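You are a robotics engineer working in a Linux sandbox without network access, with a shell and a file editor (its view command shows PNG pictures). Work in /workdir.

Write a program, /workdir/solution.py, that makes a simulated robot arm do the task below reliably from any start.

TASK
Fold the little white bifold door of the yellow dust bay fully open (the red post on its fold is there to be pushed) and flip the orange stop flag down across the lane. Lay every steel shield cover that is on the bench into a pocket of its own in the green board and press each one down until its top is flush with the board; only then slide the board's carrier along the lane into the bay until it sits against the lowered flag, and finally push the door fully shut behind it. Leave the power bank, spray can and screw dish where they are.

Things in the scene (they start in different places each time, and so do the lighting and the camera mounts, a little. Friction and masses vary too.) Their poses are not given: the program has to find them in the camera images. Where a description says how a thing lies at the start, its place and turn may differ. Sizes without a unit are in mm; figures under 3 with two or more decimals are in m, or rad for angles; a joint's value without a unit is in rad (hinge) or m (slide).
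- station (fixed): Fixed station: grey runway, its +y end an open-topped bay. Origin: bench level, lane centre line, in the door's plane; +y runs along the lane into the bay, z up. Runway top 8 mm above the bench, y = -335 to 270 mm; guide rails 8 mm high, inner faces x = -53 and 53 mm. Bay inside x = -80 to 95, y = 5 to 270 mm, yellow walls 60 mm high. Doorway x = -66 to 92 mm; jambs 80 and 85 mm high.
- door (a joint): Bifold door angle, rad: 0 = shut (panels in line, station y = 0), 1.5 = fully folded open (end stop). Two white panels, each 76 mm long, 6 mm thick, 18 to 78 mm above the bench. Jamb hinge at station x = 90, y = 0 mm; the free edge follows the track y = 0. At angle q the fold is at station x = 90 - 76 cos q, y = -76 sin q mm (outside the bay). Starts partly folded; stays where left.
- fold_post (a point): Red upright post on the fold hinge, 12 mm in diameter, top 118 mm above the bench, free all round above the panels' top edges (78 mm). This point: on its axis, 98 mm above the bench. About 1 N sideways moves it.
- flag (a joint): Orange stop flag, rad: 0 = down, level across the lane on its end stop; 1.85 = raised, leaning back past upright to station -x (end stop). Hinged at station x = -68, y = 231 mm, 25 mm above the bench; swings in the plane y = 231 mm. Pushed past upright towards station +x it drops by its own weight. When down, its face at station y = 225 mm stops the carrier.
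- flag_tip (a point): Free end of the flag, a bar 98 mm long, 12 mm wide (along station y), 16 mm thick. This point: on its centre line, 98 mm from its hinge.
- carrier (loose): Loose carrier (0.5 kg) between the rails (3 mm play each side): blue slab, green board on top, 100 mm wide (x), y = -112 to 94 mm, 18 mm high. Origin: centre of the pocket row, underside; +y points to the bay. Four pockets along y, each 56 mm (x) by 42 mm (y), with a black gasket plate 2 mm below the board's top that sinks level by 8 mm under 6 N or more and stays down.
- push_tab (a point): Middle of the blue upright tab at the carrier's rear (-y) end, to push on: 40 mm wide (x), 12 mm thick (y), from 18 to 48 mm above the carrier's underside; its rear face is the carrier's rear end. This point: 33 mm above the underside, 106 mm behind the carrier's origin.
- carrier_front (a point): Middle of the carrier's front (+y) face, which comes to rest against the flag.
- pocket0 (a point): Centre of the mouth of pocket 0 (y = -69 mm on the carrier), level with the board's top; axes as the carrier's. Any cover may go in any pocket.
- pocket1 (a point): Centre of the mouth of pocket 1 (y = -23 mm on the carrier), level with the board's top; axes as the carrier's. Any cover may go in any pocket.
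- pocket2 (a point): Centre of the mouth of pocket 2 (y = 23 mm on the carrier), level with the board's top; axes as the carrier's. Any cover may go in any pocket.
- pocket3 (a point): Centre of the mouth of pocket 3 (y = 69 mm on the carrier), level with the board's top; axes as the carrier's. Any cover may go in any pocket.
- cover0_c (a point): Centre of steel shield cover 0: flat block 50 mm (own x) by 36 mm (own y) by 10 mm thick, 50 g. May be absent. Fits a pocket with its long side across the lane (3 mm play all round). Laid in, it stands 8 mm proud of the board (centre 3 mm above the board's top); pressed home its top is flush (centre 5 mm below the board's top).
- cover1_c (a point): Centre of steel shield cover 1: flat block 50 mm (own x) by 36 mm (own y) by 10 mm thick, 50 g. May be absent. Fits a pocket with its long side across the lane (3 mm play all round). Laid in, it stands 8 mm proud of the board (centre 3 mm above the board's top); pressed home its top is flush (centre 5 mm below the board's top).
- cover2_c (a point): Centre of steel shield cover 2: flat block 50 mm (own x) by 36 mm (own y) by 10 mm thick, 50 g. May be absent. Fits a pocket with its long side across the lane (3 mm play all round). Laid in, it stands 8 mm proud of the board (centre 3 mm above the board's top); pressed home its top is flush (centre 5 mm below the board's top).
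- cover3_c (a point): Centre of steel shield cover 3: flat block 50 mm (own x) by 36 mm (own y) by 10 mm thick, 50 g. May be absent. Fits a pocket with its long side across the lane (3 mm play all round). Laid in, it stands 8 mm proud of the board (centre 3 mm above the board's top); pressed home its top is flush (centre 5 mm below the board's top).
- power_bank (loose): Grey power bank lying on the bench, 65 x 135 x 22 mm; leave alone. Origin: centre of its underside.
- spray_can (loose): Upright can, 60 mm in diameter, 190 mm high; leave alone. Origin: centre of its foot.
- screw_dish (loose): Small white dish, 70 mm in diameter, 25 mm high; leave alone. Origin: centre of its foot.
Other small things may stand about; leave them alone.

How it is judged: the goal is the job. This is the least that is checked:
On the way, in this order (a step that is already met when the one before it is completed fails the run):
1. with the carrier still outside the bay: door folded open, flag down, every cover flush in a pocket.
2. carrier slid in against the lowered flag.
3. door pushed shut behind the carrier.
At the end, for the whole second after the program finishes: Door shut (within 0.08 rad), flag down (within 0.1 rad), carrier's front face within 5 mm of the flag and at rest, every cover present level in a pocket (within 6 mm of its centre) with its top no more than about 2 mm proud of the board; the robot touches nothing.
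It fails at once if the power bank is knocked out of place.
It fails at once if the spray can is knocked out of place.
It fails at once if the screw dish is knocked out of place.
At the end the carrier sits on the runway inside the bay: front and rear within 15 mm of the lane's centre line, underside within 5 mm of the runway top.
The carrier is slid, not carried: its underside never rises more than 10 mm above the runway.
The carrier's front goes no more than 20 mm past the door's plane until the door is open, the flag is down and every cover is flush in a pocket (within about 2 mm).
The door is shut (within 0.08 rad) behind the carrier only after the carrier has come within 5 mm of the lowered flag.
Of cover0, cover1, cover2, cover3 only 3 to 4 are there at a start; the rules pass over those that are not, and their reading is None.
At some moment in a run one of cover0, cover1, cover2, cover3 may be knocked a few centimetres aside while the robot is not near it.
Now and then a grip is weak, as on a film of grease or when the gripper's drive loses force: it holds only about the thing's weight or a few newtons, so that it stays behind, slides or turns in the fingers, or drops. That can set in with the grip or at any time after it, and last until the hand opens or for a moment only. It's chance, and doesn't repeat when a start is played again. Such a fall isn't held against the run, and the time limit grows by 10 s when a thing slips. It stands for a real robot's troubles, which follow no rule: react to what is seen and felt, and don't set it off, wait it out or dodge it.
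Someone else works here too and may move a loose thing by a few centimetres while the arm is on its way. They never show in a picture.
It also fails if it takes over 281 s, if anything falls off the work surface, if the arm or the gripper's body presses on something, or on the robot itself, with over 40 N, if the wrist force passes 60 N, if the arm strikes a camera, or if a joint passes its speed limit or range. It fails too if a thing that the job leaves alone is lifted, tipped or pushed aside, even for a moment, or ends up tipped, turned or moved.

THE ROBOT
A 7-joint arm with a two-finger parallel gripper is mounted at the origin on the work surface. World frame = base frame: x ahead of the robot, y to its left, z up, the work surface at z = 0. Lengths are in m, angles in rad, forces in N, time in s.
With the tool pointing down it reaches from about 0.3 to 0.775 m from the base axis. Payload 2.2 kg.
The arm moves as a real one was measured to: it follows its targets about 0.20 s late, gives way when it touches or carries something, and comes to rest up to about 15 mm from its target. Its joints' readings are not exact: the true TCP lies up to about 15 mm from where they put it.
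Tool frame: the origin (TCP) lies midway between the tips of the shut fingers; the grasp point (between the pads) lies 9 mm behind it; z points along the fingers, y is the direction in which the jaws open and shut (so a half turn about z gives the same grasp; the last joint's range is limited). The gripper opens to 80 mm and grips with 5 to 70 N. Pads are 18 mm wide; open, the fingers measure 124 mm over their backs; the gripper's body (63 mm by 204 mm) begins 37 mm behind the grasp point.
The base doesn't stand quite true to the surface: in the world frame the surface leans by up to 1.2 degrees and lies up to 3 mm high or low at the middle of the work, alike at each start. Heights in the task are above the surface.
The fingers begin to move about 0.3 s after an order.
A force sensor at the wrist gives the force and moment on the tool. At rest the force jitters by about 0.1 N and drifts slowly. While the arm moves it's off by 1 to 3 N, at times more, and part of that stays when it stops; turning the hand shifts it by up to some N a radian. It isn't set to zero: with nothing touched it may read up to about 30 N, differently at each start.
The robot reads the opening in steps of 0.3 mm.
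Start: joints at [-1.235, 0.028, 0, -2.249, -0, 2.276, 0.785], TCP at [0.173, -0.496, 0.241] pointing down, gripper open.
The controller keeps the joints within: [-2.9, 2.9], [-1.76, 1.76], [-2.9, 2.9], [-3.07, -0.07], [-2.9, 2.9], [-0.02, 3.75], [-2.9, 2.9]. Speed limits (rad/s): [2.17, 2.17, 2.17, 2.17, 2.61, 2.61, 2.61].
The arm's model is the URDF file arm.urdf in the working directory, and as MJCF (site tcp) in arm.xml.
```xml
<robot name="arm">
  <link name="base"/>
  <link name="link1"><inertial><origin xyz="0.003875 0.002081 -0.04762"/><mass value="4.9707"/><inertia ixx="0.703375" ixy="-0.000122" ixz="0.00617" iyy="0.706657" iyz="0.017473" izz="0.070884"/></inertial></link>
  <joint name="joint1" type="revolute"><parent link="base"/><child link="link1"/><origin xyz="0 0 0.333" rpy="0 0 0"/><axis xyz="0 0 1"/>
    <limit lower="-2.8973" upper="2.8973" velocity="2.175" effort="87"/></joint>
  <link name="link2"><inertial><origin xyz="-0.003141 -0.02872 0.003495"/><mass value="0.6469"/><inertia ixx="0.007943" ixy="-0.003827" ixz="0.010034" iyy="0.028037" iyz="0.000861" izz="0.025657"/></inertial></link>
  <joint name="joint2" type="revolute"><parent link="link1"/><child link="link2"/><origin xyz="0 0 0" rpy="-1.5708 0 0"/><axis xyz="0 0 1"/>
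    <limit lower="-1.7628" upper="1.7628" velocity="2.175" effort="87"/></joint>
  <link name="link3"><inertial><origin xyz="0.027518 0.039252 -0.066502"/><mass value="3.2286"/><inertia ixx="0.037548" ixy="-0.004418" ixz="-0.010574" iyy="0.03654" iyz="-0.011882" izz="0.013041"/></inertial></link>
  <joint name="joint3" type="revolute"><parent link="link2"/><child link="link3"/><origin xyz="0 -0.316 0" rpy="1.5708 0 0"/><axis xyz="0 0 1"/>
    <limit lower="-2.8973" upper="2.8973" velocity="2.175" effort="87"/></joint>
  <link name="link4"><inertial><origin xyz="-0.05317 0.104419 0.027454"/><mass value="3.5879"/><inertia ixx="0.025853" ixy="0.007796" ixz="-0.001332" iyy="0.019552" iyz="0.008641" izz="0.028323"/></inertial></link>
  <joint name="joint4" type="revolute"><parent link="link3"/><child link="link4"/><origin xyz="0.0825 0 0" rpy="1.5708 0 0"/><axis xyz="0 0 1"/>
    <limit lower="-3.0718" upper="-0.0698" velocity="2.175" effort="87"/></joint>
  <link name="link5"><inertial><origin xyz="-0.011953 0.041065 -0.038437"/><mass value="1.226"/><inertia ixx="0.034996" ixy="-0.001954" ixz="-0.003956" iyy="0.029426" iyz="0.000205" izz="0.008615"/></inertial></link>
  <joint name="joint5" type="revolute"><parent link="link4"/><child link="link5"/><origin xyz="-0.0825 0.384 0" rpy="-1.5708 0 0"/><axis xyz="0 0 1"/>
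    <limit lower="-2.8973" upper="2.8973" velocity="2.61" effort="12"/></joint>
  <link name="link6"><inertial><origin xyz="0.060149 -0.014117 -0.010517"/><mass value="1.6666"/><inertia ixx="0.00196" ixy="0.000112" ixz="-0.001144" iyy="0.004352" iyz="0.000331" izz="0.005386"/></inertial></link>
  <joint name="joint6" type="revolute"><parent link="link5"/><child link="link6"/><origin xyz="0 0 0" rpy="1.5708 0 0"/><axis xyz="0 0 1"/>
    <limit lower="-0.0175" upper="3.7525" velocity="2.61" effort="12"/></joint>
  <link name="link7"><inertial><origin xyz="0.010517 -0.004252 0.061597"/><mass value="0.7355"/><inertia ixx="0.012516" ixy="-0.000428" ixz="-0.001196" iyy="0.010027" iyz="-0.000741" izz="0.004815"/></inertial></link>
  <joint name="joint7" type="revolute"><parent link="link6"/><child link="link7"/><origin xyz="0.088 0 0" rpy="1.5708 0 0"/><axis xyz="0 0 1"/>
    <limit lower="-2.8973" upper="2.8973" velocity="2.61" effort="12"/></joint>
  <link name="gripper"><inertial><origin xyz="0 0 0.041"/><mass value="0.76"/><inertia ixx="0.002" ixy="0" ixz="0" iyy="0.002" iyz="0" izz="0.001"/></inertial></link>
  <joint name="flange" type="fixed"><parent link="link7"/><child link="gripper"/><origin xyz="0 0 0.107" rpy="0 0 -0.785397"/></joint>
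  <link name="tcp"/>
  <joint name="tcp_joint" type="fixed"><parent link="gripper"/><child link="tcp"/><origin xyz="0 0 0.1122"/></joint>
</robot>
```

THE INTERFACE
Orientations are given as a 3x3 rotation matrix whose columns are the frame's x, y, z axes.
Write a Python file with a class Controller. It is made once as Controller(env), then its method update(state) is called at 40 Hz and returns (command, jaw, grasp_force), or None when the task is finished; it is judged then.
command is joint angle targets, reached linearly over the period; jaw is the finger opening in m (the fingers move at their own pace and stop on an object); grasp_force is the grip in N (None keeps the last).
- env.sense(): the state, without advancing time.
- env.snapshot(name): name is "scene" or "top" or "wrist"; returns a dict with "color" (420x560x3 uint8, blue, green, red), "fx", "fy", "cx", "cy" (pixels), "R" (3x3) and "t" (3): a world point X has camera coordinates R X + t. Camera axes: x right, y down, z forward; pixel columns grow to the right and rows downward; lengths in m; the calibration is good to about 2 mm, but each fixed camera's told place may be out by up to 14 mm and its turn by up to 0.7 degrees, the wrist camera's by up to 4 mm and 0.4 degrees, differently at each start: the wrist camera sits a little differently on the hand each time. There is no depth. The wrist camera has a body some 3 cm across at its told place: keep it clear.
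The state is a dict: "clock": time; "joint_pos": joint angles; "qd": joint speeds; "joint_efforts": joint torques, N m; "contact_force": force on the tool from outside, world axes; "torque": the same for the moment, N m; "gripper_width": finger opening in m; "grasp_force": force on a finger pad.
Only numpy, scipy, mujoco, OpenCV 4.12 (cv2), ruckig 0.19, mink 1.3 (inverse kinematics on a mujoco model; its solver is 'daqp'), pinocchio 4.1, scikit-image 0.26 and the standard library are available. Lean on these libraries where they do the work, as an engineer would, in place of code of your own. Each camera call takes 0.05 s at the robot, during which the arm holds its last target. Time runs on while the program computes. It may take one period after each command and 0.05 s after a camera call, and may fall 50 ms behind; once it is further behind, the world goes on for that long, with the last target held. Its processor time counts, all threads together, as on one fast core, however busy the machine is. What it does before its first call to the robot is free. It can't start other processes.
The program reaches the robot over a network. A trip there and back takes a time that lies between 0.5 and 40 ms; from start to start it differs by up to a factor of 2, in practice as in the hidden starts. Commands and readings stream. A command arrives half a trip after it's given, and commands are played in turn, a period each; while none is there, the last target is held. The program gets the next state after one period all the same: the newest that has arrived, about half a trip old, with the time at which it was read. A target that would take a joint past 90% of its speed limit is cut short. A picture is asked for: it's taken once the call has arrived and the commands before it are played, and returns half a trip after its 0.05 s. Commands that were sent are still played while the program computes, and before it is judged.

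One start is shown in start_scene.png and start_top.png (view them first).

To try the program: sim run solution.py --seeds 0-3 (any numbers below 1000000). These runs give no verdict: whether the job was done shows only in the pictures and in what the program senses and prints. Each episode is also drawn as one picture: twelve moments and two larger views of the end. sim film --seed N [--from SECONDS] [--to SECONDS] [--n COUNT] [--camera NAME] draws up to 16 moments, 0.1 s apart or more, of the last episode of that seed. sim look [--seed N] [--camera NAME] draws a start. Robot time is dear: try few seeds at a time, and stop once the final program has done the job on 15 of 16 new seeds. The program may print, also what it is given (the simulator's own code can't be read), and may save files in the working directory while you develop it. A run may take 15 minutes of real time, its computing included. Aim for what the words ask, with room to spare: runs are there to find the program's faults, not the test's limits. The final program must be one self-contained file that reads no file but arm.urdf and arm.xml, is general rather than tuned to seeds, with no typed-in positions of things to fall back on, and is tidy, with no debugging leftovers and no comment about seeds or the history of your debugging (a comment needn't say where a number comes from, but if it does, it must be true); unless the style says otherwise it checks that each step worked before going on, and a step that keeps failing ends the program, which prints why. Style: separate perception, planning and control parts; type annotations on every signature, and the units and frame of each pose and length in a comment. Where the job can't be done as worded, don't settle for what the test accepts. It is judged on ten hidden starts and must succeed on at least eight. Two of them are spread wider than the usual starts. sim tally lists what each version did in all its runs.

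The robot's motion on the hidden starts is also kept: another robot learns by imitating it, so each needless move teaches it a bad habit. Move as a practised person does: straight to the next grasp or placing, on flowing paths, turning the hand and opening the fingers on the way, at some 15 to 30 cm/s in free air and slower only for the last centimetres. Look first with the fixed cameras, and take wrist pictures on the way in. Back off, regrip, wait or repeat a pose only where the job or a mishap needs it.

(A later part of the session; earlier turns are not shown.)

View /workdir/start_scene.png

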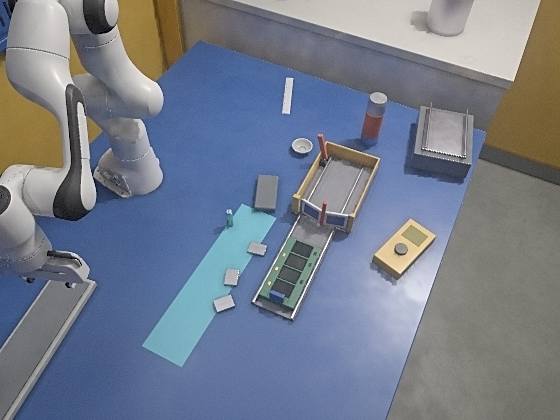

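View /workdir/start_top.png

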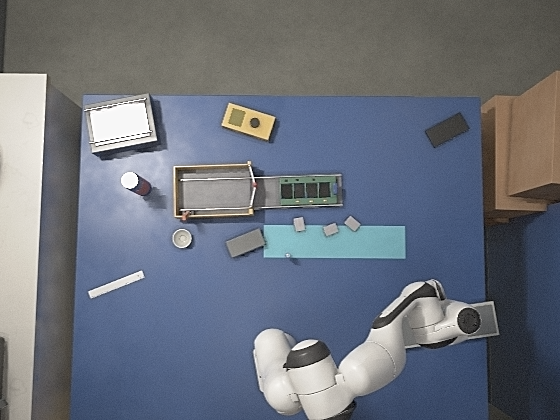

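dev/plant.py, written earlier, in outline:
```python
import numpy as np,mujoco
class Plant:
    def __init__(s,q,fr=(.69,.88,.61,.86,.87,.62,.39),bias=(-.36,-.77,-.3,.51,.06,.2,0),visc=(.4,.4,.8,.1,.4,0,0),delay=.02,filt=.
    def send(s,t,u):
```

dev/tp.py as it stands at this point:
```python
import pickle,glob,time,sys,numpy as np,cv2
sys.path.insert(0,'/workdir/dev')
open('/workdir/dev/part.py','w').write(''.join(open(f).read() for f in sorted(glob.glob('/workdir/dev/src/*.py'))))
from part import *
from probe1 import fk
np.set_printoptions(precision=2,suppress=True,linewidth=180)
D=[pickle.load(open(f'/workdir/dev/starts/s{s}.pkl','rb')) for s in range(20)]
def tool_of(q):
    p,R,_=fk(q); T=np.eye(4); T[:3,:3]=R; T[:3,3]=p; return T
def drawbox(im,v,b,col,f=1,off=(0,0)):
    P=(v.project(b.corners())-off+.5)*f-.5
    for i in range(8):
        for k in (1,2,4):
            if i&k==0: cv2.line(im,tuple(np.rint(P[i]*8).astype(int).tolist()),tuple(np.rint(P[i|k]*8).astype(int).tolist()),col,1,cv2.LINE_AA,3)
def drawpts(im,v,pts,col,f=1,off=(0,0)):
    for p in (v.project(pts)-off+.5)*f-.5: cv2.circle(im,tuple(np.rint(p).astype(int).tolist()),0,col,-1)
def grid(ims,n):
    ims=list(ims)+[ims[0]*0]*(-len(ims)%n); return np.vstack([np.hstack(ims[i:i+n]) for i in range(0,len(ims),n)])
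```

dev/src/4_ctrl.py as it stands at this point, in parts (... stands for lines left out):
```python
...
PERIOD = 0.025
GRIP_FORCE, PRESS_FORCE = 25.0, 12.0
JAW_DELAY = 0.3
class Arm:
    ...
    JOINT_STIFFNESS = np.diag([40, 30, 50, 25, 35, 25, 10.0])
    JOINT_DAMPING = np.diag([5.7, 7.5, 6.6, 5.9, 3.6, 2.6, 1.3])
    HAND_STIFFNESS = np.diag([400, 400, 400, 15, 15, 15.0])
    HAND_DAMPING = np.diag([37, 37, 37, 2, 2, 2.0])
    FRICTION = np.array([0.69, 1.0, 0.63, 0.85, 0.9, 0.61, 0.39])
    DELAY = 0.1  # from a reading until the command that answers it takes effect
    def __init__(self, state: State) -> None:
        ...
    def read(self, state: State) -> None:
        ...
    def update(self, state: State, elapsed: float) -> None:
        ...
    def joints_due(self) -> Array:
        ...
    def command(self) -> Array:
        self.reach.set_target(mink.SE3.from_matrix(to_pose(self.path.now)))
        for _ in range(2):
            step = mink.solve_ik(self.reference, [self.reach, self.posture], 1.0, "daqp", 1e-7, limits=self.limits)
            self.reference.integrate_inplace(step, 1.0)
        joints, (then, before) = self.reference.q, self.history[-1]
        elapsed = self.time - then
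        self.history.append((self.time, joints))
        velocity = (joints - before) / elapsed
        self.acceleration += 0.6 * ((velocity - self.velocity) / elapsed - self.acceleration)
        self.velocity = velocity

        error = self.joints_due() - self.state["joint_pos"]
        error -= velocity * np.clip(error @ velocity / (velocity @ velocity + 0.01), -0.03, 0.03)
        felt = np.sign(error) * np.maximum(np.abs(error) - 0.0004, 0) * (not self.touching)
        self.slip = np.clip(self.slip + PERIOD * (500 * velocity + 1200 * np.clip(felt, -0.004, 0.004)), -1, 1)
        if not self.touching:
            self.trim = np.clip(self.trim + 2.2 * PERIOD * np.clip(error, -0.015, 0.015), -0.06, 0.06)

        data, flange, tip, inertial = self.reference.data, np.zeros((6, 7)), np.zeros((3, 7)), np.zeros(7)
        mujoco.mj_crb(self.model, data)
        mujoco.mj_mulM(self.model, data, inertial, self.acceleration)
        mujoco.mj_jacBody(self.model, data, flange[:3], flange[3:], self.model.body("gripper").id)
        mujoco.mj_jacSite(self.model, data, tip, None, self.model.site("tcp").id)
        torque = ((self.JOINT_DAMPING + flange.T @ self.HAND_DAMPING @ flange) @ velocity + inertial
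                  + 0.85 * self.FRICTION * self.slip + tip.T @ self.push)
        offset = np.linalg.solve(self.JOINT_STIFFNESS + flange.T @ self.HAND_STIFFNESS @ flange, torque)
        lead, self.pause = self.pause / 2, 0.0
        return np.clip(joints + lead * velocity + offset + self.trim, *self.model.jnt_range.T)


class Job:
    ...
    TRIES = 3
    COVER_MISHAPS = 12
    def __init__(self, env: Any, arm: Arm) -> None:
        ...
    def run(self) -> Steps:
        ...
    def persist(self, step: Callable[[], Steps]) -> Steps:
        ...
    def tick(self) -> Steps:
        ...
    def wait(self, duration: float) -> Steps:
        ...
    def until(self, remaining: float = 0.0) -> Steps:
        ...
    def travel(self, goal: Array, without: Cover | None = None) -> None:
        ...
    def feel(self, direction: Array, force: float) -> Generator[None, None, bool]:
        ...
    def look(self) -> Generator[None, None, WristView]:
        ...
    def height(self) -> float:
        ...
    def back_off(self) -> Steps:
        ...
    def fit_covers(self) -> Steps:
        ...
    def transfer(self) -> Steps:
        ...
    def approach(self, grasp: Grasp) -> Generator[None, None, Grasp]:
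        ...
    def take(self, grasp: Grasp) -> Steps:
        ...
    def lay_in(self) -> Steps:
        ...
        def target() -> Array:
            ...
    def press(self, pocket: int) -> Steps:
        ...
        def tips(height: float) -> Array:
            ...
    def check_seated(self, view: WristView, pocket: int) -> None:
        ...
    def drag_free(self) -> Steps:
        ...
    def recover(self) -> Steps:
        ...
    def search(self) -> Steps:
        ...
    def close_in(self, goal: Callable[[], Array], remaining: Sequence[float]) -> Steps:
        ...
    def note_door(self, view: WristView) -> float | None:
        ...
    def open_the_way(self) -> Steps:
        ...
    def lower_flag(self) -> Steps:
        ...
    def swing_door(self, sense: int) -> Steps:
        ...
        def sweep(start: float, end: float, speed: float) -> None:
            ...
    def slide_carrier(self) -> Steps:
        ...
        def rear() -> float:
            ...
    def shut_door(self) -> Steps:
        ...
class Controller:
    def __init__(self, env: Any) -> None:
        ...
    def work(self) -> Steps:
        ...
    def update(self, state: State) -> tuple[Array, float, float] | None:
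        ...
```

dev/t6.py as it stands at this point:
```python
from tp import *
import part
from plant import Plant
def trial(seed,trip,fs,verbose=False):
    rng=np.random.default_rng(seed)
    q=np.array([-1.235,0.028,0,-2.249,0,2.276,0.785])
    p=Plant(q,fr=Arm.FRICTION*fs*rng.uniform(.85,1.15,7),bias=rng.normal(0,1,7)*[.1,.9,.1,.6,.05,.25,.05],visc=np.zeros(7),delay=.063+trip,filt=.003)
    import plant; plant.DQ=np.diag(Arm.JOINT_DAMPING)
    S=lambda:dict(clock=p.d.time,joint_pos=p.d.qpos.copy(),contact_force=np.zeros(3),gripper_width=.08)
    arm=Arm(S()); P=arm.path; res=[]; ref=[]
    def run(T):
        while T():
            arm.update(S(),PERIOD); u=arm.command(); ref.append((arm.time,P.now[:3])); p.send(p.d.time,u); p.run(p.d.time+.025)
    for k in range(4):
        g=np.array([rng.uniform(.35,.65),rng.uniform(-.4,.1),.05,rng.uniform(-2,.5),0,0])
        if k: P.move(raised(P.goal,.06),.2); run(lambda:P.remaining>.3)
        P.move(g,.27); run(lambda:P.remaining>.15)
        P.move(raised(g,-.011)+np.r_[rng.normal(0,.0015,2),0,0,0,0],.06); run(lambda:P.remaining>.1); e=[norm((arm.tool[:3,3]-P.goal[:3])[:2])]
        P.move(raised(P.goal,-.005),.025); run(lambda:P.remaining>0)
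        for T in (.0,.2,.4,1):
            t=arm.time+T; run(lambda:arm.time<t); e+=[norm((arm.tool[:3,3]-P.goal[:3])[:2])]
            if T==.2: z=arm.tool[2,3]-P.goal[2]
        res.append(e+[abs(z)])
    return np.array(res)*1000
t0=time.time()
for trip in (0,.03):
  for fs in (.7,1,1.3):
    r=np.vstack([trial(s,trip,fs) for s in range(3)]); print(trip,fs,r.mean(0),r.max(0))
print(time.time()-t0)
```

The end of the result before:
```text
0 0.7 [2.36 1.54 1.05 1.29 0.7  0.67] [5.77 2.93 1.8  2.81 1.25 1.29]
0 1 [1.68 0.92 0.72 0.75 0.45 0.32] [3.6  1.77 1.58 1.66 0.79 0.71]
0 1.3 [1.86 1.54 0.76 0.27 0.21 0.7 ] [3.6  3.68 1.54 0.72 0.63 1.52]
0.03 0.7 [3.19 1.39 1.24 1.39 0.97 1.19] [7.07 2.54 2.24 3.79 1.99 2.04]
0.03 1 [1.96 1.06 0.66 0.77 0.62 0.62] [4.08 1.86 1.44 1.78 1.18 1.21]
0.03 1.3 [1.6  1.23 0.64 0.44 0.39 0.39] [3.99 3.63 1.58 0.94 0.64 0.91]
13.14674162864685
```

```bash
cd /workdir; cat > dev/t7.py <<'E'
import re,sys,numpy as np,glob,os
sys.path.insert(0,'dev')
from multiprocessing import Pool
src=''.join(open(f).read() for f in sorted(glob.glob('/workdir/dev/src/*.py')))
src=src.replace("500 * velocity + 1200 * np.clip(felt, -0.004, 0.004)","G[0] * velocity + G[1] * np.clip(felt, -G[6], G[6])").replace("2.2 * PERIOD * np.clip(error, -0.015, 0.015)","G[2] * PERIOD * np.clip(error, -0.015, 0.015)/(1+(norm(velocity)/G[7])**2)").replace("0.85 * self.FRICTION","G[3] * self.FRICTION").replace("+ offset + self.trim","+ offset + self.trim+G[4]*error").replace("- 0.0004, 0)","- G[5], 0)")
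t=open('dev/t6.py').read(); t=t[t.index('from plant'):t.index('t0=time')]
ns={'__name__':'__main__'}; exec(src+t,ns)
def cost(G):
    ns['G']=G; R=np.vstack([ns['trial'](s,trip,fs) for s,(trip,fs) in enumerate([(0,.75),(0,1),(.005,1.25),(.03,.8),(.02,1),(.03,1.2)])])
    return np.sqrt((R**2).mean(0))@[.3,1,1,1,.5,1],np.sqrt((R**2).mean(0))
g=np.array([500,1200,2.2,.85,.2,.0004,.004,1.5]); rng=np.random.default_rng(0); best=cost(g); print(best)
with Pool(4) as P:
    for it in range(14):
        C=[g*np.exp(rng.normal(0,1,8)*[.4,.5,.25,.08,.4,.5,.4,.5]*(rng.random(8)<.6)) for _ in range(12)]; R=P.map(cost,C); i=np.argmin([r[0] for r in R])
        if R[i][0]<best[0]: best,g=R[i],C[i]; print(np.round(g,4).tolist(),round(best[0],2),best[1].round(2))
E
OMP_NUM_THREADS=1 python dev/t7.py
```

```text
(np.float64(4.070777607709934), array([1.70164631, 1.0453467 , 0.81898162, 0.81267758, 0.48734002,
       0.6396078 ]))
[1027.8886, 1200.0, 2.4056, 0.7717, 0.1996, 0.0006, 0.0024, 1.8276] 3.74 [1.66 1.04 0.83 0.55 0.29 0.67]
[1199.7028, 2794.3678, 2.8104, 0.6828, 0.4491, 0.0006, 0.0017, 3.8207] 3.42 [1.92 1.08 0.79 0.37 0.22 0.49]
[1105.9551, 2794.3678, 3.0851, 0.6828, 0.4491, 0.0005, 0.0019, 7.2549] 3.36 [1.97 1.03 0.78 0.38 0.28 0.45]
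[2123.1874, 5354.5564, 3.0851, 0.6665, 0.6799, 0.0004, 0.0019, 7.2549] 3.12 [1.99 0.97 0.61 0.52 0.19 0.33]
[2123.1874, 5354.5564, 3.0851, 0.6665, 0.7558, 0.0006, 0.0017, 7.2549] 3.07 [1.93 0.99 0.64 0.46 0.22 0.29]
[1852.7453, 7828.3788, 2.8183, 0.6665, 0.8612, 0.0007, 0.0015, 4.0624] 2.93 [1.88 0.97 0.58 0.4  0.21 0.31]
[1718.5169, 9895.6038, 2.8183, 0.6966, 0.7172, 0.0003, 0.0015, 4.6824] 2.72 [1.72 0.85 0.56 0.36 0.19 0.34]
```

```bash
cd /workdir; python - <<'E'
p='dev/src/4_ctrl.py'; s=open(p).read()
s=s.replace("500 * velocity + 1200 * np.clip(felt, -0.004, 0.004)","1500 * velocity + 5000 * np.clip(felt, -0.0017, 0.0017)").replace("2.2 * PERIOD","2.8 * PERIOD").replace("0.85 * self.FRICTION","0.7 * self.FRICTION").replace("+ offset + self.trim","+ offset + 0.6 * error + self.trim")
open(p,'w').write(s)
E
cat > dev/tail.py <<'E'

import pickle as _pk, time as _tm, copy as _cp, traceback as _tb
np.set_printoptions(precision=1,suppress=True,linewidth=200)
_L={'ticks':[],'pics':[],'ev':[]}; _J={}
def _say(*a):
    t=_J['arm'].time if 'arm' in _J else 0; _L['ev'].append((t,' '.join(map(str,a))))
_print=print
def print(*a): _say('!!',*a); _print(round(_J['arm'].time,1),*a)
def _wrapgen(name):
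    f=getattr(Job,name)
    def g(self,*a,**k):
        _J['job']=self; _say('>',name,[x for x in a if isinstance(x,(int,float))],self.arm.tool[:3,3]*1000); _J['phase']=name
        return (yield from f(self,*a,**k))
    setattr(Job,name,g)
for _n in 'approach take lay_in press drag_free recover search lower_flag swing_door slide_carrier shut_door'.split(): _wrapgen(_n)
_feel=Job.feel
def _f(self,d,f):
    r=yield from _feel(self,d,f); _say('feel',r,'force',self.arm.force,'station',apply(inverse(self.scene.station),self.arm.tool[:3,3])*1000,'left',(self.path.now[:3]-self.arm.tool[:3,3])*1000); return r
Job.feel=_f
def _d(T): return str(T[:3,3]*1000)+str(cv2.Rodrigues(T[:3,:3].copy())[0].ravel()*57.3)
_look=Eyes.look
def _l(self,opening,held=None):
    before=_cp.deepcopy(self.scene); loc=self.located; t=_tm.process_time()
    v=_look(self,opening,held); _L['pics'][-1].update(before=before,located=loc,after=_cp.deepcopy(self.scene),opening=opening,held=held,phase=_J.get('phase'),mount=self.mount,err=self.mount_error)
    _say('look',len(_L['pics'])-1,v.on_board,v.on_bay,'carrier',_d(self.scene.station@self.scene.carrier),'rel',self.scene.carrier[:2,3]*1000,'tool',apply(inverse(self.scene.station),v.tool[:3,3])*1000,'ms',round((_tm.process_time()-t)*1000)); return v
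Eyes.look=_l
_uc=Eyes.update_covers
def _u(self,v,target=None):
    _uc(self,v,target); _say('  covers',[('*' if c is target else '')+str((self.scene.station@c.pose)[:3,3]*1000)+'%.1f'%(c.pose[2,3]*1000) for c in self.scene.loose if c.seen==self.pictures],len(self.scene.loose))
Eyes.update_covers=_u
_ch=Eyes.cover_in_hand
def _c(self,v,e):
    r=_ch(self,v,e); _say('  held',e[:3,3]*1000,None if r is None else (str(r[:3,3]*1000),round(tilt_of(r)*57.3,1),round(wrap(yaw_of(r),np.pi/2)*57.3,1))); return r
Eyes.cover_in_hand=_c
_ph=Scene.pocket_holding
_cs=Job.check_seated
def _s(self,v,p):
    sc=self.scene; pose=align_cover(v,sc.station@sc.pocket(p,LAID_HEIGHT),(0.004,0.004,0.001,0.02,0.02,0.1),(16,8,4,2),v.blocked,0.4)
    _say('  seated',p,None if pose is None else _d(inverse(sc.station@sc.pocket(p))@pose),[int(colour_of(v,sc.station@sc.pocket(i))[2]) for i in range(4)],[bool(pocket_is_filled(v,sc,i,0)) for i in range(4)]); return _cs(self,v,p)
Job.check_seated=_s
_nd=Job.note_door
def _n(self,v):
    r=_nd(self,v); _say('  door',r); return r
Job.note_door=_n
_ff=Eyes.flag_from_far
def _g(self,c):
    r=_ff(self,c); _say('  flag',c,r); return r
Eyes.flag_from_far=_g
class _Env:
    def __init__(s,e): s.e=e
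    def sense(s): return s.e.sense()
    def snapshot(s,n):
        c=s.e.snapshot(n); _L['pics'].append(dict(name=n,shot=c,t=_J['arm'].time)); return c
_C=Controller
class Controller(_C):
    def __init__(s,env):
        super().__init__(_Env(env)); _J['arm']=s.arm
    def update(s,st):
        try: r=super().update(st)
        except Exception: _print(_tb.format_exc()); r=None
        a=s.arm; j=_J.get('job')
        if j is not None:
            if _J.get('phase')=='press' and a.force[2]>.8*PRESS_FORCE: _J['pz']=(apply(inverse(j.scene.station@j.scene.carrier),a.tool[:3,3])-(0,0,BOARD_TOP))*1000
            elif 'pz' in _J: _say('  pressed',_J.pop('pz'))
        _L['ticks'].append((st,a.time,a.path.now,None if r is None else r[0],a.force.copy(),a.jaw,_J.get('phase')))
        if r is None:
            n='/workdir/dev/runs/%d.pkl'%_tm.time_ns(); _pk.dump(_plain(_L),open(n,'wb')); _print('LOG',n)
        return r
def _plain(x):
    if isinstance(x,Scene): return dict(station=x.station,carrier=x.carrier,door=x.door,flag=x.flag,loose=[c.pose for c in x.loose],pockets=[p.value for p in x.pockets],by=[(b.low,b.high,b.pose) for b in x.bystanders])
    if isinstance(x,dict): return {k:_plain(v) for k,v in x.items()}
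    if isinstance(x,list): return [_plain(v) for v in x]
    return x
E
cat > dev/go.sh <<'E'
cd /workdir; mkdir -p dev/runs; cat dev/src/*.py > solution.py; cat solution.py dev/tail.py $EXTRA > dev/dbg.py
sim run dev/dbg.py --seeds $1 > dev/o.txt; python - <<'P'
import re,os
t=open('/workdir/dev/o.txt').read(); print(re.sub(r'.*LOG.*\n','',t))
for b in re.split(r'(?m)^(?=seed \d+:)',t):
    m=re.match(r'seed (\d+):.*?LOG (\S+)',b,re.S)
    if m: os.rename(m[2],f'/workdir/dev/runs/r{m[1]}.pkl')
P
E
cat > dev/ev.py <<'E'
import pickle,sys,re
for s in sys.argv[1].split(','):
    print('== seed',s)
    for t,e in pickle.load(open(f'/workdir/dev/runs/r{s}.pkl','rb'))['ev']:
        if (len(sys.argv)<3 or re.search(sys.argv[2],e)) and (len(sys.argv)<4 or float(sys.argv[3])<=t<=float(sys.argv[4])): print('%.2f'%t,re.sub(' +',' ',e))
E
bash dev/go.sh 1; python dev/ev.py 1
```

```text
seed 1: ran (57.84 s, 0.25 s of it while the program computed)
  peaks (forces smoothed over 0.04 s; joint_speed as a share of its limit): {'wrist_N': 22.74, 'joint_speed': 0.76}; upsets: ['cover2 knocked at 41.4 s']
  printed:
    5.4 trying again: the board cannot be made out
    10.7 trying again: the fingers did not close on the cover
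    13.2 trying again: the fingers did not close on the cover
    13.9 trying again: no room for the hand round the cover
    30.9 trying again: the cover slipped out of the fingers
    33.8 trying again: the hand ran into something
    40.5 trying again: the cover missed its pocket
    45.6 trying again: the hand ran into something
    47.7 trying again: the hand ran into something
    49.9 trying again: the hand ran into something
    52.1 trying again: the hand ran into something
    54.2 trying again: the hand ran into something
    56.4 stopped: too many mishaps with the covers, the last: the hand ran into something
seed 1 drawn, picture: /workdir/pics/film_23_1.png
1 run

== seed 1
0.33 > approach [] [ 172.9 -495.4 240.8]
0.95 look 3 0 0 carrier [565.5 -97.1 8. ][0. 0. 5.] rel [ -0.5 -198.7] tool [-384.8 -506.8 192. ] ms 8
0.95  covers ['*[ 302. -310. 11.5]10.0'] 4
1.60 look 4 0 0 carrier [ 565.4 -129.1 9.5][0. 0. 5.] rel [ -0.5 -198.7] tool [-303.3 -388.7 60.6] ms 10
1.60  covers ['*[ 307.4 -306.1 9.8]10.0'] 4
1.68 > take [] [ 289.2 -332.3 49.8]
2.71 feel True force [-2.5 1.3 5.7] station [-278.8 -356.9 -1.2] left [ 0.3 0.5 -5. ]
3.23 > lay_in [] [ 307.4 -306.8 0.7]
4.53 look 5 0 0 carrier [ 570.8 -125.1 7.8][0. 0. 5.] rel [ -0.5 -198.7] tool [ -91.2 -298.3 93.2] ms 11
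4.53  held [ 0. -0. -7.9] ('[ 0.2 -0.1 -7.9]', 0.1, 0.1)
5.08 look 6 0 0 carrier [ 570.8 -125.1 7.8][0. 0. 5.] rel [ -0.5 -198.7] tool [ -2.4 -268. 51.3] ms 11
5.08  held [ 0. -0. -7.9] ('[ 0.6 0.1 -8. ]', 0.3, -0.1)
5.23 look 7 0 0 carrier [ 570.8 -125.1 7.8][0. 0. 5.] rel [ -0.5 -198.7] tool [ -2.8 -267.9 40.1] ms 11
5.23  held [ 0. -0. -7.9] ('[ 0.5 -0.3 -8. ]', 0.3, 0.1)
5.31 look 8 0 0 carrier [ 570.8 -125.1 7.8][0. 0. 5.] rel [ -0.5 -198.7] tool [ -1.4 -268.1 41.3] ms 7
5.31  held [ 0. -0. -7.9] ('[ 0.3 -0.1 -8. ]', 0.2, 0.2)
5.38 look 9 0 0 carrier [ 570.8 -125.1 7.8][0. 0. 5.] rel [ -0.5 -198.7] tool [ 0.8 -268.5 43. ] ms 16
5.38  held [ 0. -0. -7.9] ('[ 0.3 -0.1 -8. ]', 0.2, 0.3)
5.38 !! trying again: the board cannot be made out
5.38 > recover [] [ 578.1 -194.5 42.7]
6.23 feel True force [-1.3 1.7 5.5] station [ -0.9 -266.9 30.2] left [ 0.5 -0.8 -11.8]
7.73 look 10 180 0 carrier [ 581.2 -123.4 12.2][ 0. -0.9 5.6] rel [ -0.5 -198.9] tool [ -12.9 -267.8 75.4] ms 25
7.73  covers ['[ 462.1 -136.6 11.1]8.7', '[ 572.8 -205.3 57.7]53.7'] 4
7.81 > approach [] [ 573.2 -192.9 78.3]
7.83 look 11 165 0 carrier [ 581.4 -123.5 12.3][-0. -0.9 5.6] rel [ -0.5 -198.9] tool [ -14.7 -267. 73.8] ms 15
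7.83  covers ['*[ 572.5 -205.4 57.7]53.6'] 4
7.93 look 12 164 0 carrier [ 581.3 -123.5 12.3][-0. -0.9 5.6] rel [ -0.5 -198.9] tool [ -15.3 -266.8 73.3] ms 20
7.93  covers ['*[ 579.2 -195.4 39. ]34.8'] 4
8.34 look 13 145 0 carrier [ 581. -123.6 12.2][ 0. -0.9 5.6] rel [ -0.5 -198.9] tool [ -14.4 -277.6 71.8] ms 19
8.34  covers ['*[ 572.4 -207.5 56.2]52.2'] 4
8.84 look 14 127 0 carrier [ 580.9 -123.8 12.1][ 0. -0.9 5.7] rel [ -0.5 -198.9] tool [ -13.1 -282.5 73.6] ms 22
8.84  covers ['*[ 571.8 -207.5 56.8]52.9'] 4
8.92 > take [] [ 573.7 -211.3 80.9]
10.12 feel False force [ 0.2 -0.2 0.4] station [ -17.6 -281.5 35.1] left [ 0.6 -0.3 -2.1]
10.67 !! trying again: the fingers did not close on the cover
10.67 > recover [] [ 573.9 -208.6 48.9]
10.97 look 15 0 0 carrier [ 580.9 -123.8 12.1][ 0. -0.9 5.7] rel [ -0.5 -198.9] tool [ -15.6 -282.3 45.6] ms 13
10.97  covers ['[ 462.1 -137.1 11.7]9.4'] 4
11.04 > approach [] [ 573.5 -208.4 49.9]
11.07 look 16 0 0 carrier [ 580.9 -123.8 12.1][ 0. -0.9 5.7] rel [ -0.5 -198.9] tool [ -15.6 -282.3 46. ] ms 13
11.07  covers ['[ 462.2 -137.3 11.9]9.6'] 4
11.27 look 17 0 0 carrier [ 580.9 -123.8 12.1][ 0. -0.9 5.7] rel [ -0.5 -198.9] tool [ -16. -282.1 46.7] ms 16
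11.27  covers ['[ 462.1 -137. 11.7]9.4'] 4
11.42 look 18 106 0 carrier [ 580.9 -123.9 12.4][ 0.1 -0.8 5.6] rel [ -0.5 -198.9] tool [ -15.6 -282. 60.4] ms 16
11.42  covers ['*[ 571.3 -207.3 54.9]50.9'] 4
11.49 > take [] [ 573.2 -208.2 74.4]
12.69 feel False force [-0.4 0.4 0.9] station [ -18.2 -281.5 33. ] left [ 0.8 -0.2 -2. ]
13.24 !! trying again: the fingers did not close on the cover
13.24 > recover [] [ 573.2 -208.6 47. ]
13.54 look 19 0 0 carrier [ 580.9 -123.9 12.4][ 0.1 -0.8 5.6] rel [ -0.5 -198.9] tool [ -16.2 -282.3 43.7] ms 15
13.54  covers ['[ 462.2 -136.9 11.9]9.3'] 4
13.62 > approach [] [ 572.9 -208.5 48.1]
13.64 look 20 0 0 carrier [ 580.9 -123.9 12.4][ 0.1 -0.8 5.6] rel [ -0.5 -198.9] tool [ -16.2 -282.3 44.1] ms 16
13.64  covers ['[ 461.6 -136.5 11.1]8.5'] 4
13.85 look 21 0 0 carrier [ 580.9 -123.9 12.4][ 0.1 -0.8 5.6] rel [ -0.5 -198.9] tool [ -16.5 -282.1 44.9] ms 17
13.85  covers ['[ 462. -136.8 11.6]8.9', '*[ 578.1 -184.1 29.5]25.4'] 4
13.93 !! trying again: no room for the hand round the cover
13.93 > recover [] [ 572.4 -208.3 54.3]
14.63 look 22 165 0 carrier [ 581. -123.9 12.1][ 0.1 -0.8 5.6] rel [ -0.5 -198.9] tool [ -17.2 -281.5 82.6] ms 21
14.63  covers ['[ 578.9 -195.8 38.9]35.0'] 4
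14.70 > approach [] [ 571.3 -207.8 86.8]
14.73 look 23 173 0 carrier [ 581. -123.9 12.2][ 0.1 -0.8 5.6] rel [ -0.5 -198.9] tool [ -17.4 -281.4 82.9] ms 21
14.73  covers ['*[ 579. -196.1 39.3]35.3'] 4
14.93 look 24 174 0 carrier [ 580.9 -123.9 12.2][ 0. -0.8 5.6] rel [ -0.5 -198.9] tool [ -17.2 -281. 82.3] ms 17
14.93  covers ['*[ 578.9 -195.8 39. ]35.0'] 4
15.00 > take [] [ 572. -205.2 83. ]
16.00 feel True force [-3.4 0.8 2.6] station [ -9.5 -270.6 24.6] left [ 0.2 0.2 -5.1]
16.52 > lay_in [] [ 579.6 -196.3 30. ]
16.55 look 25 0 0 carrier [ 580.9 -123.9 12.2][ 0. -0.8 5.6] rel [ -0.5 -198.9] tool [ -8.6 -270.9 26. ] ms 15
16.55  held [-0.6 -0.2 -8.6] ('[ -3.3 -0.4 -10.3]', 9.4, -0.7)
16.88 look 26 0 0 carrier [ 580.9 -123.9 12.2][ 0. -0.8 5.6] rel [ -0.5 -198.9] tool [ -3.8 -270.2 34.1] ms 23
16.88  held [-0.6 -0.2 -8.6] ('[-1.6 0.3 -8.6]', 2.1, 0.3)
17.02 look 27 84 0 carrier [ 580.8 -123.8 12.4][ 0.1 -0.8 5.7] rel [ -0.5 -198.9] tool [ 1.8 -269.2 43.4] ms 15
17.02  held [-0.6 -0.2 -8.6] ('[-1.4 -0.1 -8.7]', 2.1, 0.1)
17.90 feel False force [0.2 0.2 0. ] station [ -0.9 -269. 27.9] left [ 0.8 -0.1 -1.4]
18.27 > press [0] [ 587.5 -193.9 31.7]
18.65 look 28 59 0 carrier [ 580.9 -123.8 12.2][ 0. -0.8 5.7] rel [ -0.5 -198.9] tool [ 1.8 -270.1 37.5] ms 21
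18.65  seated 0 [-0.3 1.9 6.8][-3. -0.4 -0.3] [141, 66, 0, 0] [True, False, False, False]
19.43  pressed [ -2.3 -67.9 -1.9]
19.68  pressed [ -2.3 -67.9 -1.8]
19.80 > approach [] [ 586.5 -192.1 30.3]
20.38 look 29 135 0 carrier [ 581.5 -122.5 12.5][ 0. -0.8 5.6] rel [ -0.5 -198.7] tool [ -31.5 -251.9 36.6] ms 16
20.38  covers [] 3
21.03 look 30 88 0 carrier [ 582.3 -120.1 12.8][ 0. -0.8 5.7] rel [ -0.4 -198.4] tool [-109.8 -210.3 38.2] ms 19
21.03  covers ['*[ 463.4 -133.8 12.3]9.0'] 3
21.11 > take [] [ 467.6 -139.6 42. ]
22.16 feel True force [-4.1 0.6 10.9] station [-119.6 -200.7 -1.4] left [-0.6 0.1 -7.6]
22.68 > lay_in [] [ 463.8 -133.9 3.4]
23.63 look 31 161 0 carrier [ 583.4 -120.1 13.5][ 0.2 -0.7 5.6] rel [ -0.4 -198.4] tool [ -64.9 -165.9 41.1] ms 17
23.63  held [-0.3 0. -8.5] ('[-1. -0.4 -8.5]', 0.3, -0.4)
24.18 look 32 135 0 carrier [ 584. -121. 13.8][ 0.3 -0.7 5.7] rel [ -0.4 -198.6] tool [ -4.2 -129.8 42.2] ms 19
24.18  held [-1. -0.4 -8.5] None
24.33 look 33 136 0 carrier [ 584. -120.9 13.8][ 0.3 -0.7 5.7] rel [ -0.4 -198.6] tool [ -1. -128.5 41.5] ms 21
24.33  held [-1. -0.4 -8.5] None
24.41 look 34 135 0 carrier [ 584. -120.9 13.8][ 0.3 -0.8 5.7] rel [ -0.4 -198.5] tool [ -1.1 -129.4 41.5] ms 17
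24.41  held [-1. -0.4 -8.5] None
24.48 look 35 135 0 carrier [ 584. -120.9 13.8][ 0.3 -0.8 5.7] rel [ -0.4 -198.5] tool [ -1.2 -129.7 41.5] ms 20
24.48  held [-1. -0.4 -8.5] None
25.36 feel False force [-0.1 0.1 -0.2] station [ -1.4 -130.6 27.6] left [ 0.6 0.1 -1.1]
25.73 > press [3] [576.5 -53.5 33.1]
26.11 look 36 134 0 carrier [ 584. -120.9 13.6][ 0.3 -0.8 5.7] rel [ -0.4 -198.5] tool [ 1.4 -130.9 37.3] ms 25
26.11  seated 3 [-0.7 -1.8 8. ][-0. -0.2 0.2] [0, 45, 39, 145] [False, False, False, True]
26.88  pressed [-1.6 69.2 -2. ]
27.13  pressed [-1.7 69.3 -1.8]
27.26 > approach [] [576.2 -52.4 31.9]
27.78 look 37 175 0 carrier [ 583.4 -120.6 13.5][ 0.2 -0.8 5.7] rel [ -0.4 -198.5] tool [ -44.8 -162.2 37.4] ms 15
27.78  covers [] 2
28.44 look 38 0 0 carrier [ 583.4 -120.6 13.5][ 0.2 -0.8 5.7] rel [ -0.4 -198.5] tool [-187.3 -262.6 40.7] ms 19
28.44  covers [] 2
28.59 look 39 0 0 carrier [ 583.4 -120.6 13.5][ 0.2 -0.8 5.7] rel [ -0.4 -198.5] tool [-207. -276.4 41.7] ms 16
28.59  covers ['*[ 373.3 -217.6 10.8]8.8'] 2
28.99 look 40 0 0 carrier [ 583.4 -120.6 13.5][ 0.2 -0.8 5.7] rel [ -0.4 -198.5] tool [-214.2 -273.5 32.8] ms 15
28.99  covers ['*[ 373.2 -217.5 10.8]8.8'] 2
29.07 > take [] [ 374.3 -216.5 34.7]
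30.04 feel True force [-2.9 1.1 5.6] station [-219.1 -274.2 -2.1] left [-0. -0.1 -5.3]
30.57 > lay_in [] [ 374.1 -217.4 2.3]
30.92 !! trying again: the cover slipped out of the fingers
30.92 > recover [] [ 374.9 -217.1 13.5]
32.14 look 41 159 0 carrier [ 582.3 -120.9 12.8][ 0.3 -0.9 5.6] rel [ -0.4 -198.5] tool [-108.5 -224.6 79.3] ms 26
32.14  covers ['[ 375.6 -214.1 10.5]9.3'] 2
32.22 > approach [] [ 475.4 -157.5 81.8]
32.24 look 42 155 0 carrier [ 582.4 -120.9 13. ][ 0.3 -0.9 5.6] rel [ -0.4 -198.5] tool [-109.8 -224.1 78.4] ms 19
32.24  covers ['*[ 375.6 -214.1 10.5]9.2'] 2
32.82 look 43 0 0 carrier [ 582.4 -120.9 13. ][ 0.3 -0.9 5.6] rel [ -0.4 -198.5] tool [-174.4 -254.3 50.6] ms 15
32.82  covers ['*[ 374.7 -213.5 10.6]9.3'] 2
32.89 > take [] [ 398.4 -202.4 45.8]
33.82 !! trying again: the hand ran into something
33.82 > recover [] [ 374.9 -213.6 -0.1]
35.44 look 44 0 0 carrier [ 582.4 -120.9 13. ][ 0.3 -0.9 5.6] rel [ -0.4 -198.5] tool [-215.5 -265.2 77.6] ms 22
35.44  covers ['[ 374.1 -213.3 10.4]9.1'] 2
35.52 > approach [] [ 372.8 -208. 77.9]
35.54 look 45 0 0 carrier [ 582.4 -120.9 13. ][ 0.3 -0.9 5.6] rel [ -0.4 -198.5] tool [-216.7 -264.3 76.5] ms 16
35.54  covers ['*[ 374.1 -213.3 10.3]9.0'] 2
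35.83 look 46 0 0 carrier [ 582.4 -120.9 13. ][ 0.3 -0.9 5.6] rel [ -0.4 -198.5] tool [-216.5 -265.4 70.2] ms 21
35.83  covers ['*[ 374.2 -213.2 10.4]9.1'] 2
35.90 > take [] [ 373.6 -210.2 61.3]
36.88 feel True force [-0.6 0.4 3. ] station [-216.4 -270. -1.2] left [-0.3 -0.2 -5.2]
37.40 > lay_in [] [ 375. -212.8 1.9]
38.27 look 47 51 0 carrier [ 580.9 -121.8 15.6][ 0.3 -0.9 5.6] rel [ -0.5 -198.6] tool [-123. -227.8 40.3] ms 17
38.27  held [-0.6 0. -8.2] ('[ 4.9 -0.8 -12.5]', 4.9, -0.5)
38.83 look 48 162 0 carrier [ 583. -122.2 13.1][ 0.2 -0.9 5.6] rel [ -0.4 -198.7] tool [ -9.7 -171.6 46.9] ms 21
38.83  held [ 4.9 -0.8 -12.5] ('[ 6.3 -0.9 -13.5]', 4.2, 0.0)
39.77 feel True force [-2.1 0.3 6.3] station [ -1.8 -168.6 28.3] left [ 0.6 0.2 -1.4]
40.15 > press [2] [579.2 -92.6 34. ]
40.52 look 49 173 0 carrier [ 583.1 -122. 13.1][ 0.2 -0.9 5.7] rel [ -0.4 -198.7] tool [ 0.8 -168.8 38.9] ms 17
40.52  seated 2 [-0.9 6.2 8.9][ 3. -0.2 1. ] [131, 39, 145, 139] [True, False, True, True]
40.52 !! trying again: the cover missed its pocket
40.52 > recover [] [580.8 -92.3 44.1]
41.23 look 50 177 0 carrier [ 583.1 -122.1 13.2][ 0.1 -0.9 5.7] rel [ -0.4 -198.7] tool [ -0.4 -168.7 44.8] ms 27
41.23  covers [] 2
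41.30 > approach [] [579.9 -92.4 50.8]
41.33 look 51 183 0 carrier [ 583.1 -122.1 13.2][ 0.1 -0.9 5.7] rel [ -0.4 -198.7] tool [ -0.1 -168.7 45.6] ms 17
41.33  covers ['*[579. -93.2 40.1]34.9'] 2
41.42 look 52 190 0 carrier [ 583.1 -122.1 13.2][ 0.1 -0.9 5.6] rel [ -0.4 -198.7] tool [ -0.4 -168.6 45.4] ms 20
41.42  covers ['*[579. -93.1 40.1]34.9'] 2
41.50 > take [] [579.5 -92.3 50.8]
42.48 feel True force [-4.2 0.4 3.6] station [ -2.1 -168.6 24.7] left [ 0.9 -0.3 -6. ]
43.00 > lay_in [] [579.1 -92.5 31.9]
43.02 look 53 133 0 carrier [ 583.1 -121.4 13.1][ 0.1 -0.9 5.7] rel [ -0.4 -198.6] tool [ -1.3 -169.5 26.7] ms 18
43.02  held [ 0.5 0.1 -8.1] ('[ 2.1 -0.4 -10.8]', 3.5, 1.1)
43.33 look 54 140 0 carrier [ 583.2 -121.4 13.2][ 0.2 -0.9 5.7] rel [ -0.4 -198.6] tool [ -1. -170.9 33.7] ms 18
43.33  held [ 2.1 -0.4 -10.8] ('[ 2.1 -0.5 -10.8]', 3.6, 1.1)
43.98 feel False force [ 0.1 0.1 -1. ] station [ -2.5 -173.9 28.8] left [ 1.4 -0.1 -1.9]
44.36 > press [2] [578.4 -97.1 33.2]
44.73 look 55 151 0 carrier [ 583.2 -121.3 13.2][ 0.2 -0.9 5.7] rel [ -0.4 -198.6] tool [ 0.4 -174.7 38.1] ms 21
44.73  seated 2 [-2. 2.1 7.7][ 0.5 -0. 1.2] [146, 40, 148, 145] [True, False, True, True]
45.56 !! trying again: the hand ran into something
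45.56 > recover [] [577.7 -98.1 29.3]
46.56 look 56 211 0 carrier [ 583.4 -122.1 13.3][ 0.2 -0.9 5.6] rel [ -0.4 -198.7] tool [ -4.2 -173.4 76.8] ms 29
46.56  covers [] 1
46.56 > press [2] [576.1 -97.5 82. ]
47.03 look 57 187 0 carrier [ 583.3 -121.8 13.4][ 0.1 -1. 5.6] rel [ -0.4 -198.7] tool [ -1.6 -174.7 51.5] ms 20
47.03  seated 2 [-1.7 -2. 5.9][-3.3 0.4 1.7] [136, 41, 157, 148] [True, False, True, True]
47.71 !! trying again: the hand ran into something
47.71 > recover [] [576.7 -98.3 29.2]
48.73 look 58 205 0 carrier [ 583.4 -122. 13.3][ 0.1 -0.9 5.6] rel [ -0.4 -198.7] tool [ -5.2 -173.7 75. ] ms 28
48.73  covers [] 1
48.73 > press [2] [575.1 -97.8 80.3]
49.21 look 59 185 0 carrier [ 583.3 -121.8 13.4][ 0.1 -0.9 5.6] rel [ -0.4 -198.7] tool [ -1.6 -175.4 50.6] ms 22
49.21  seated 2 [-0.9 -2.1 5.8][-3.3 0.7 1.8] [138, 41, 157, 148] [True, False, True, True]
49.88 !! trying again: the hand ran into something
49.88 > recover [] [576.8 -98.8 29.2]
50.91 look 60 206 0 carrier [ 583.4 -122. 13.3][ 0.1 -0.9 5.6] rel [ -0.4 -198.7] tool [ -5. -174.3 75. ] ms 23
50.91  covers [] 1
50.91 > press [2] [575.3 -98.4 80.2]
51.38 look 61 187 0 carrier [ 583.3 -121.8 13.4][ 0.1 -0.9 5.6] rel [ -0.4 -198.6] tool [ -1.6 -175.7 50.5] ms 15
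51.38  seated 2 [-0.3 -2.4 5.7][-3.1 1.1 2.2] [137, 41, 157, 147] [True, False, True, True]
52.06 !! trying again: the hand ran into something
52.06 > recover [] [576.8 -98.9 29.2]
53.08 look 62 208 0 carrier [ 583.4 -122. 13.3][ 0.1 -0.9 5.6] rel [ -0.4 -198.7] tool [ -5.2 -174.5 75. ] ms 24
53.08  covers [] 1
53.08 > press [2] [575.2 -98.7 80.2]
53.57 look 63 187 0 carrier [ 583.3 -121.8 13.4][ 0.1 -0.9 5.6] rel [ -0.4 -198.6] tool [ -1.5 -176. 49.7] ms 25
53.57  seated 2 [ 0.9 -2.8 6.1][-3.2 0.3 1.4] [137, 41, 156, 147] [True, False, True, True]
54.24 !! trying again: the hand ran into something
54.24 > recover [] [576.8 -99.2 29.2]
55.27 look 64 206 0 carrier [ 583.3 -122.1 13.3][ 0.1 -0.9 5.6] rel [ -0.4 -198.7] tool [ -5.1 -174.6 75. ] ms 16
55.27  covers [] 1
55.27 > press [2] [575.2 -98.7 80.2]
55.74 look 65 188 0 carrier [ 583.3 -121.8 13.3][ 0.1 -0.9 5.6] rel [ -0.4 -198.6] tool [ -1.7 -176. 50.5] ms 28
55.74  seated 2 [ 1.5 -2.8 5.9][-3.1 0.6 1.5] [136, 42, 156, 147] [True, False, True, True]
56.42 !! stopped: too many mishaps with the covers, the last: the hand ran into something
```

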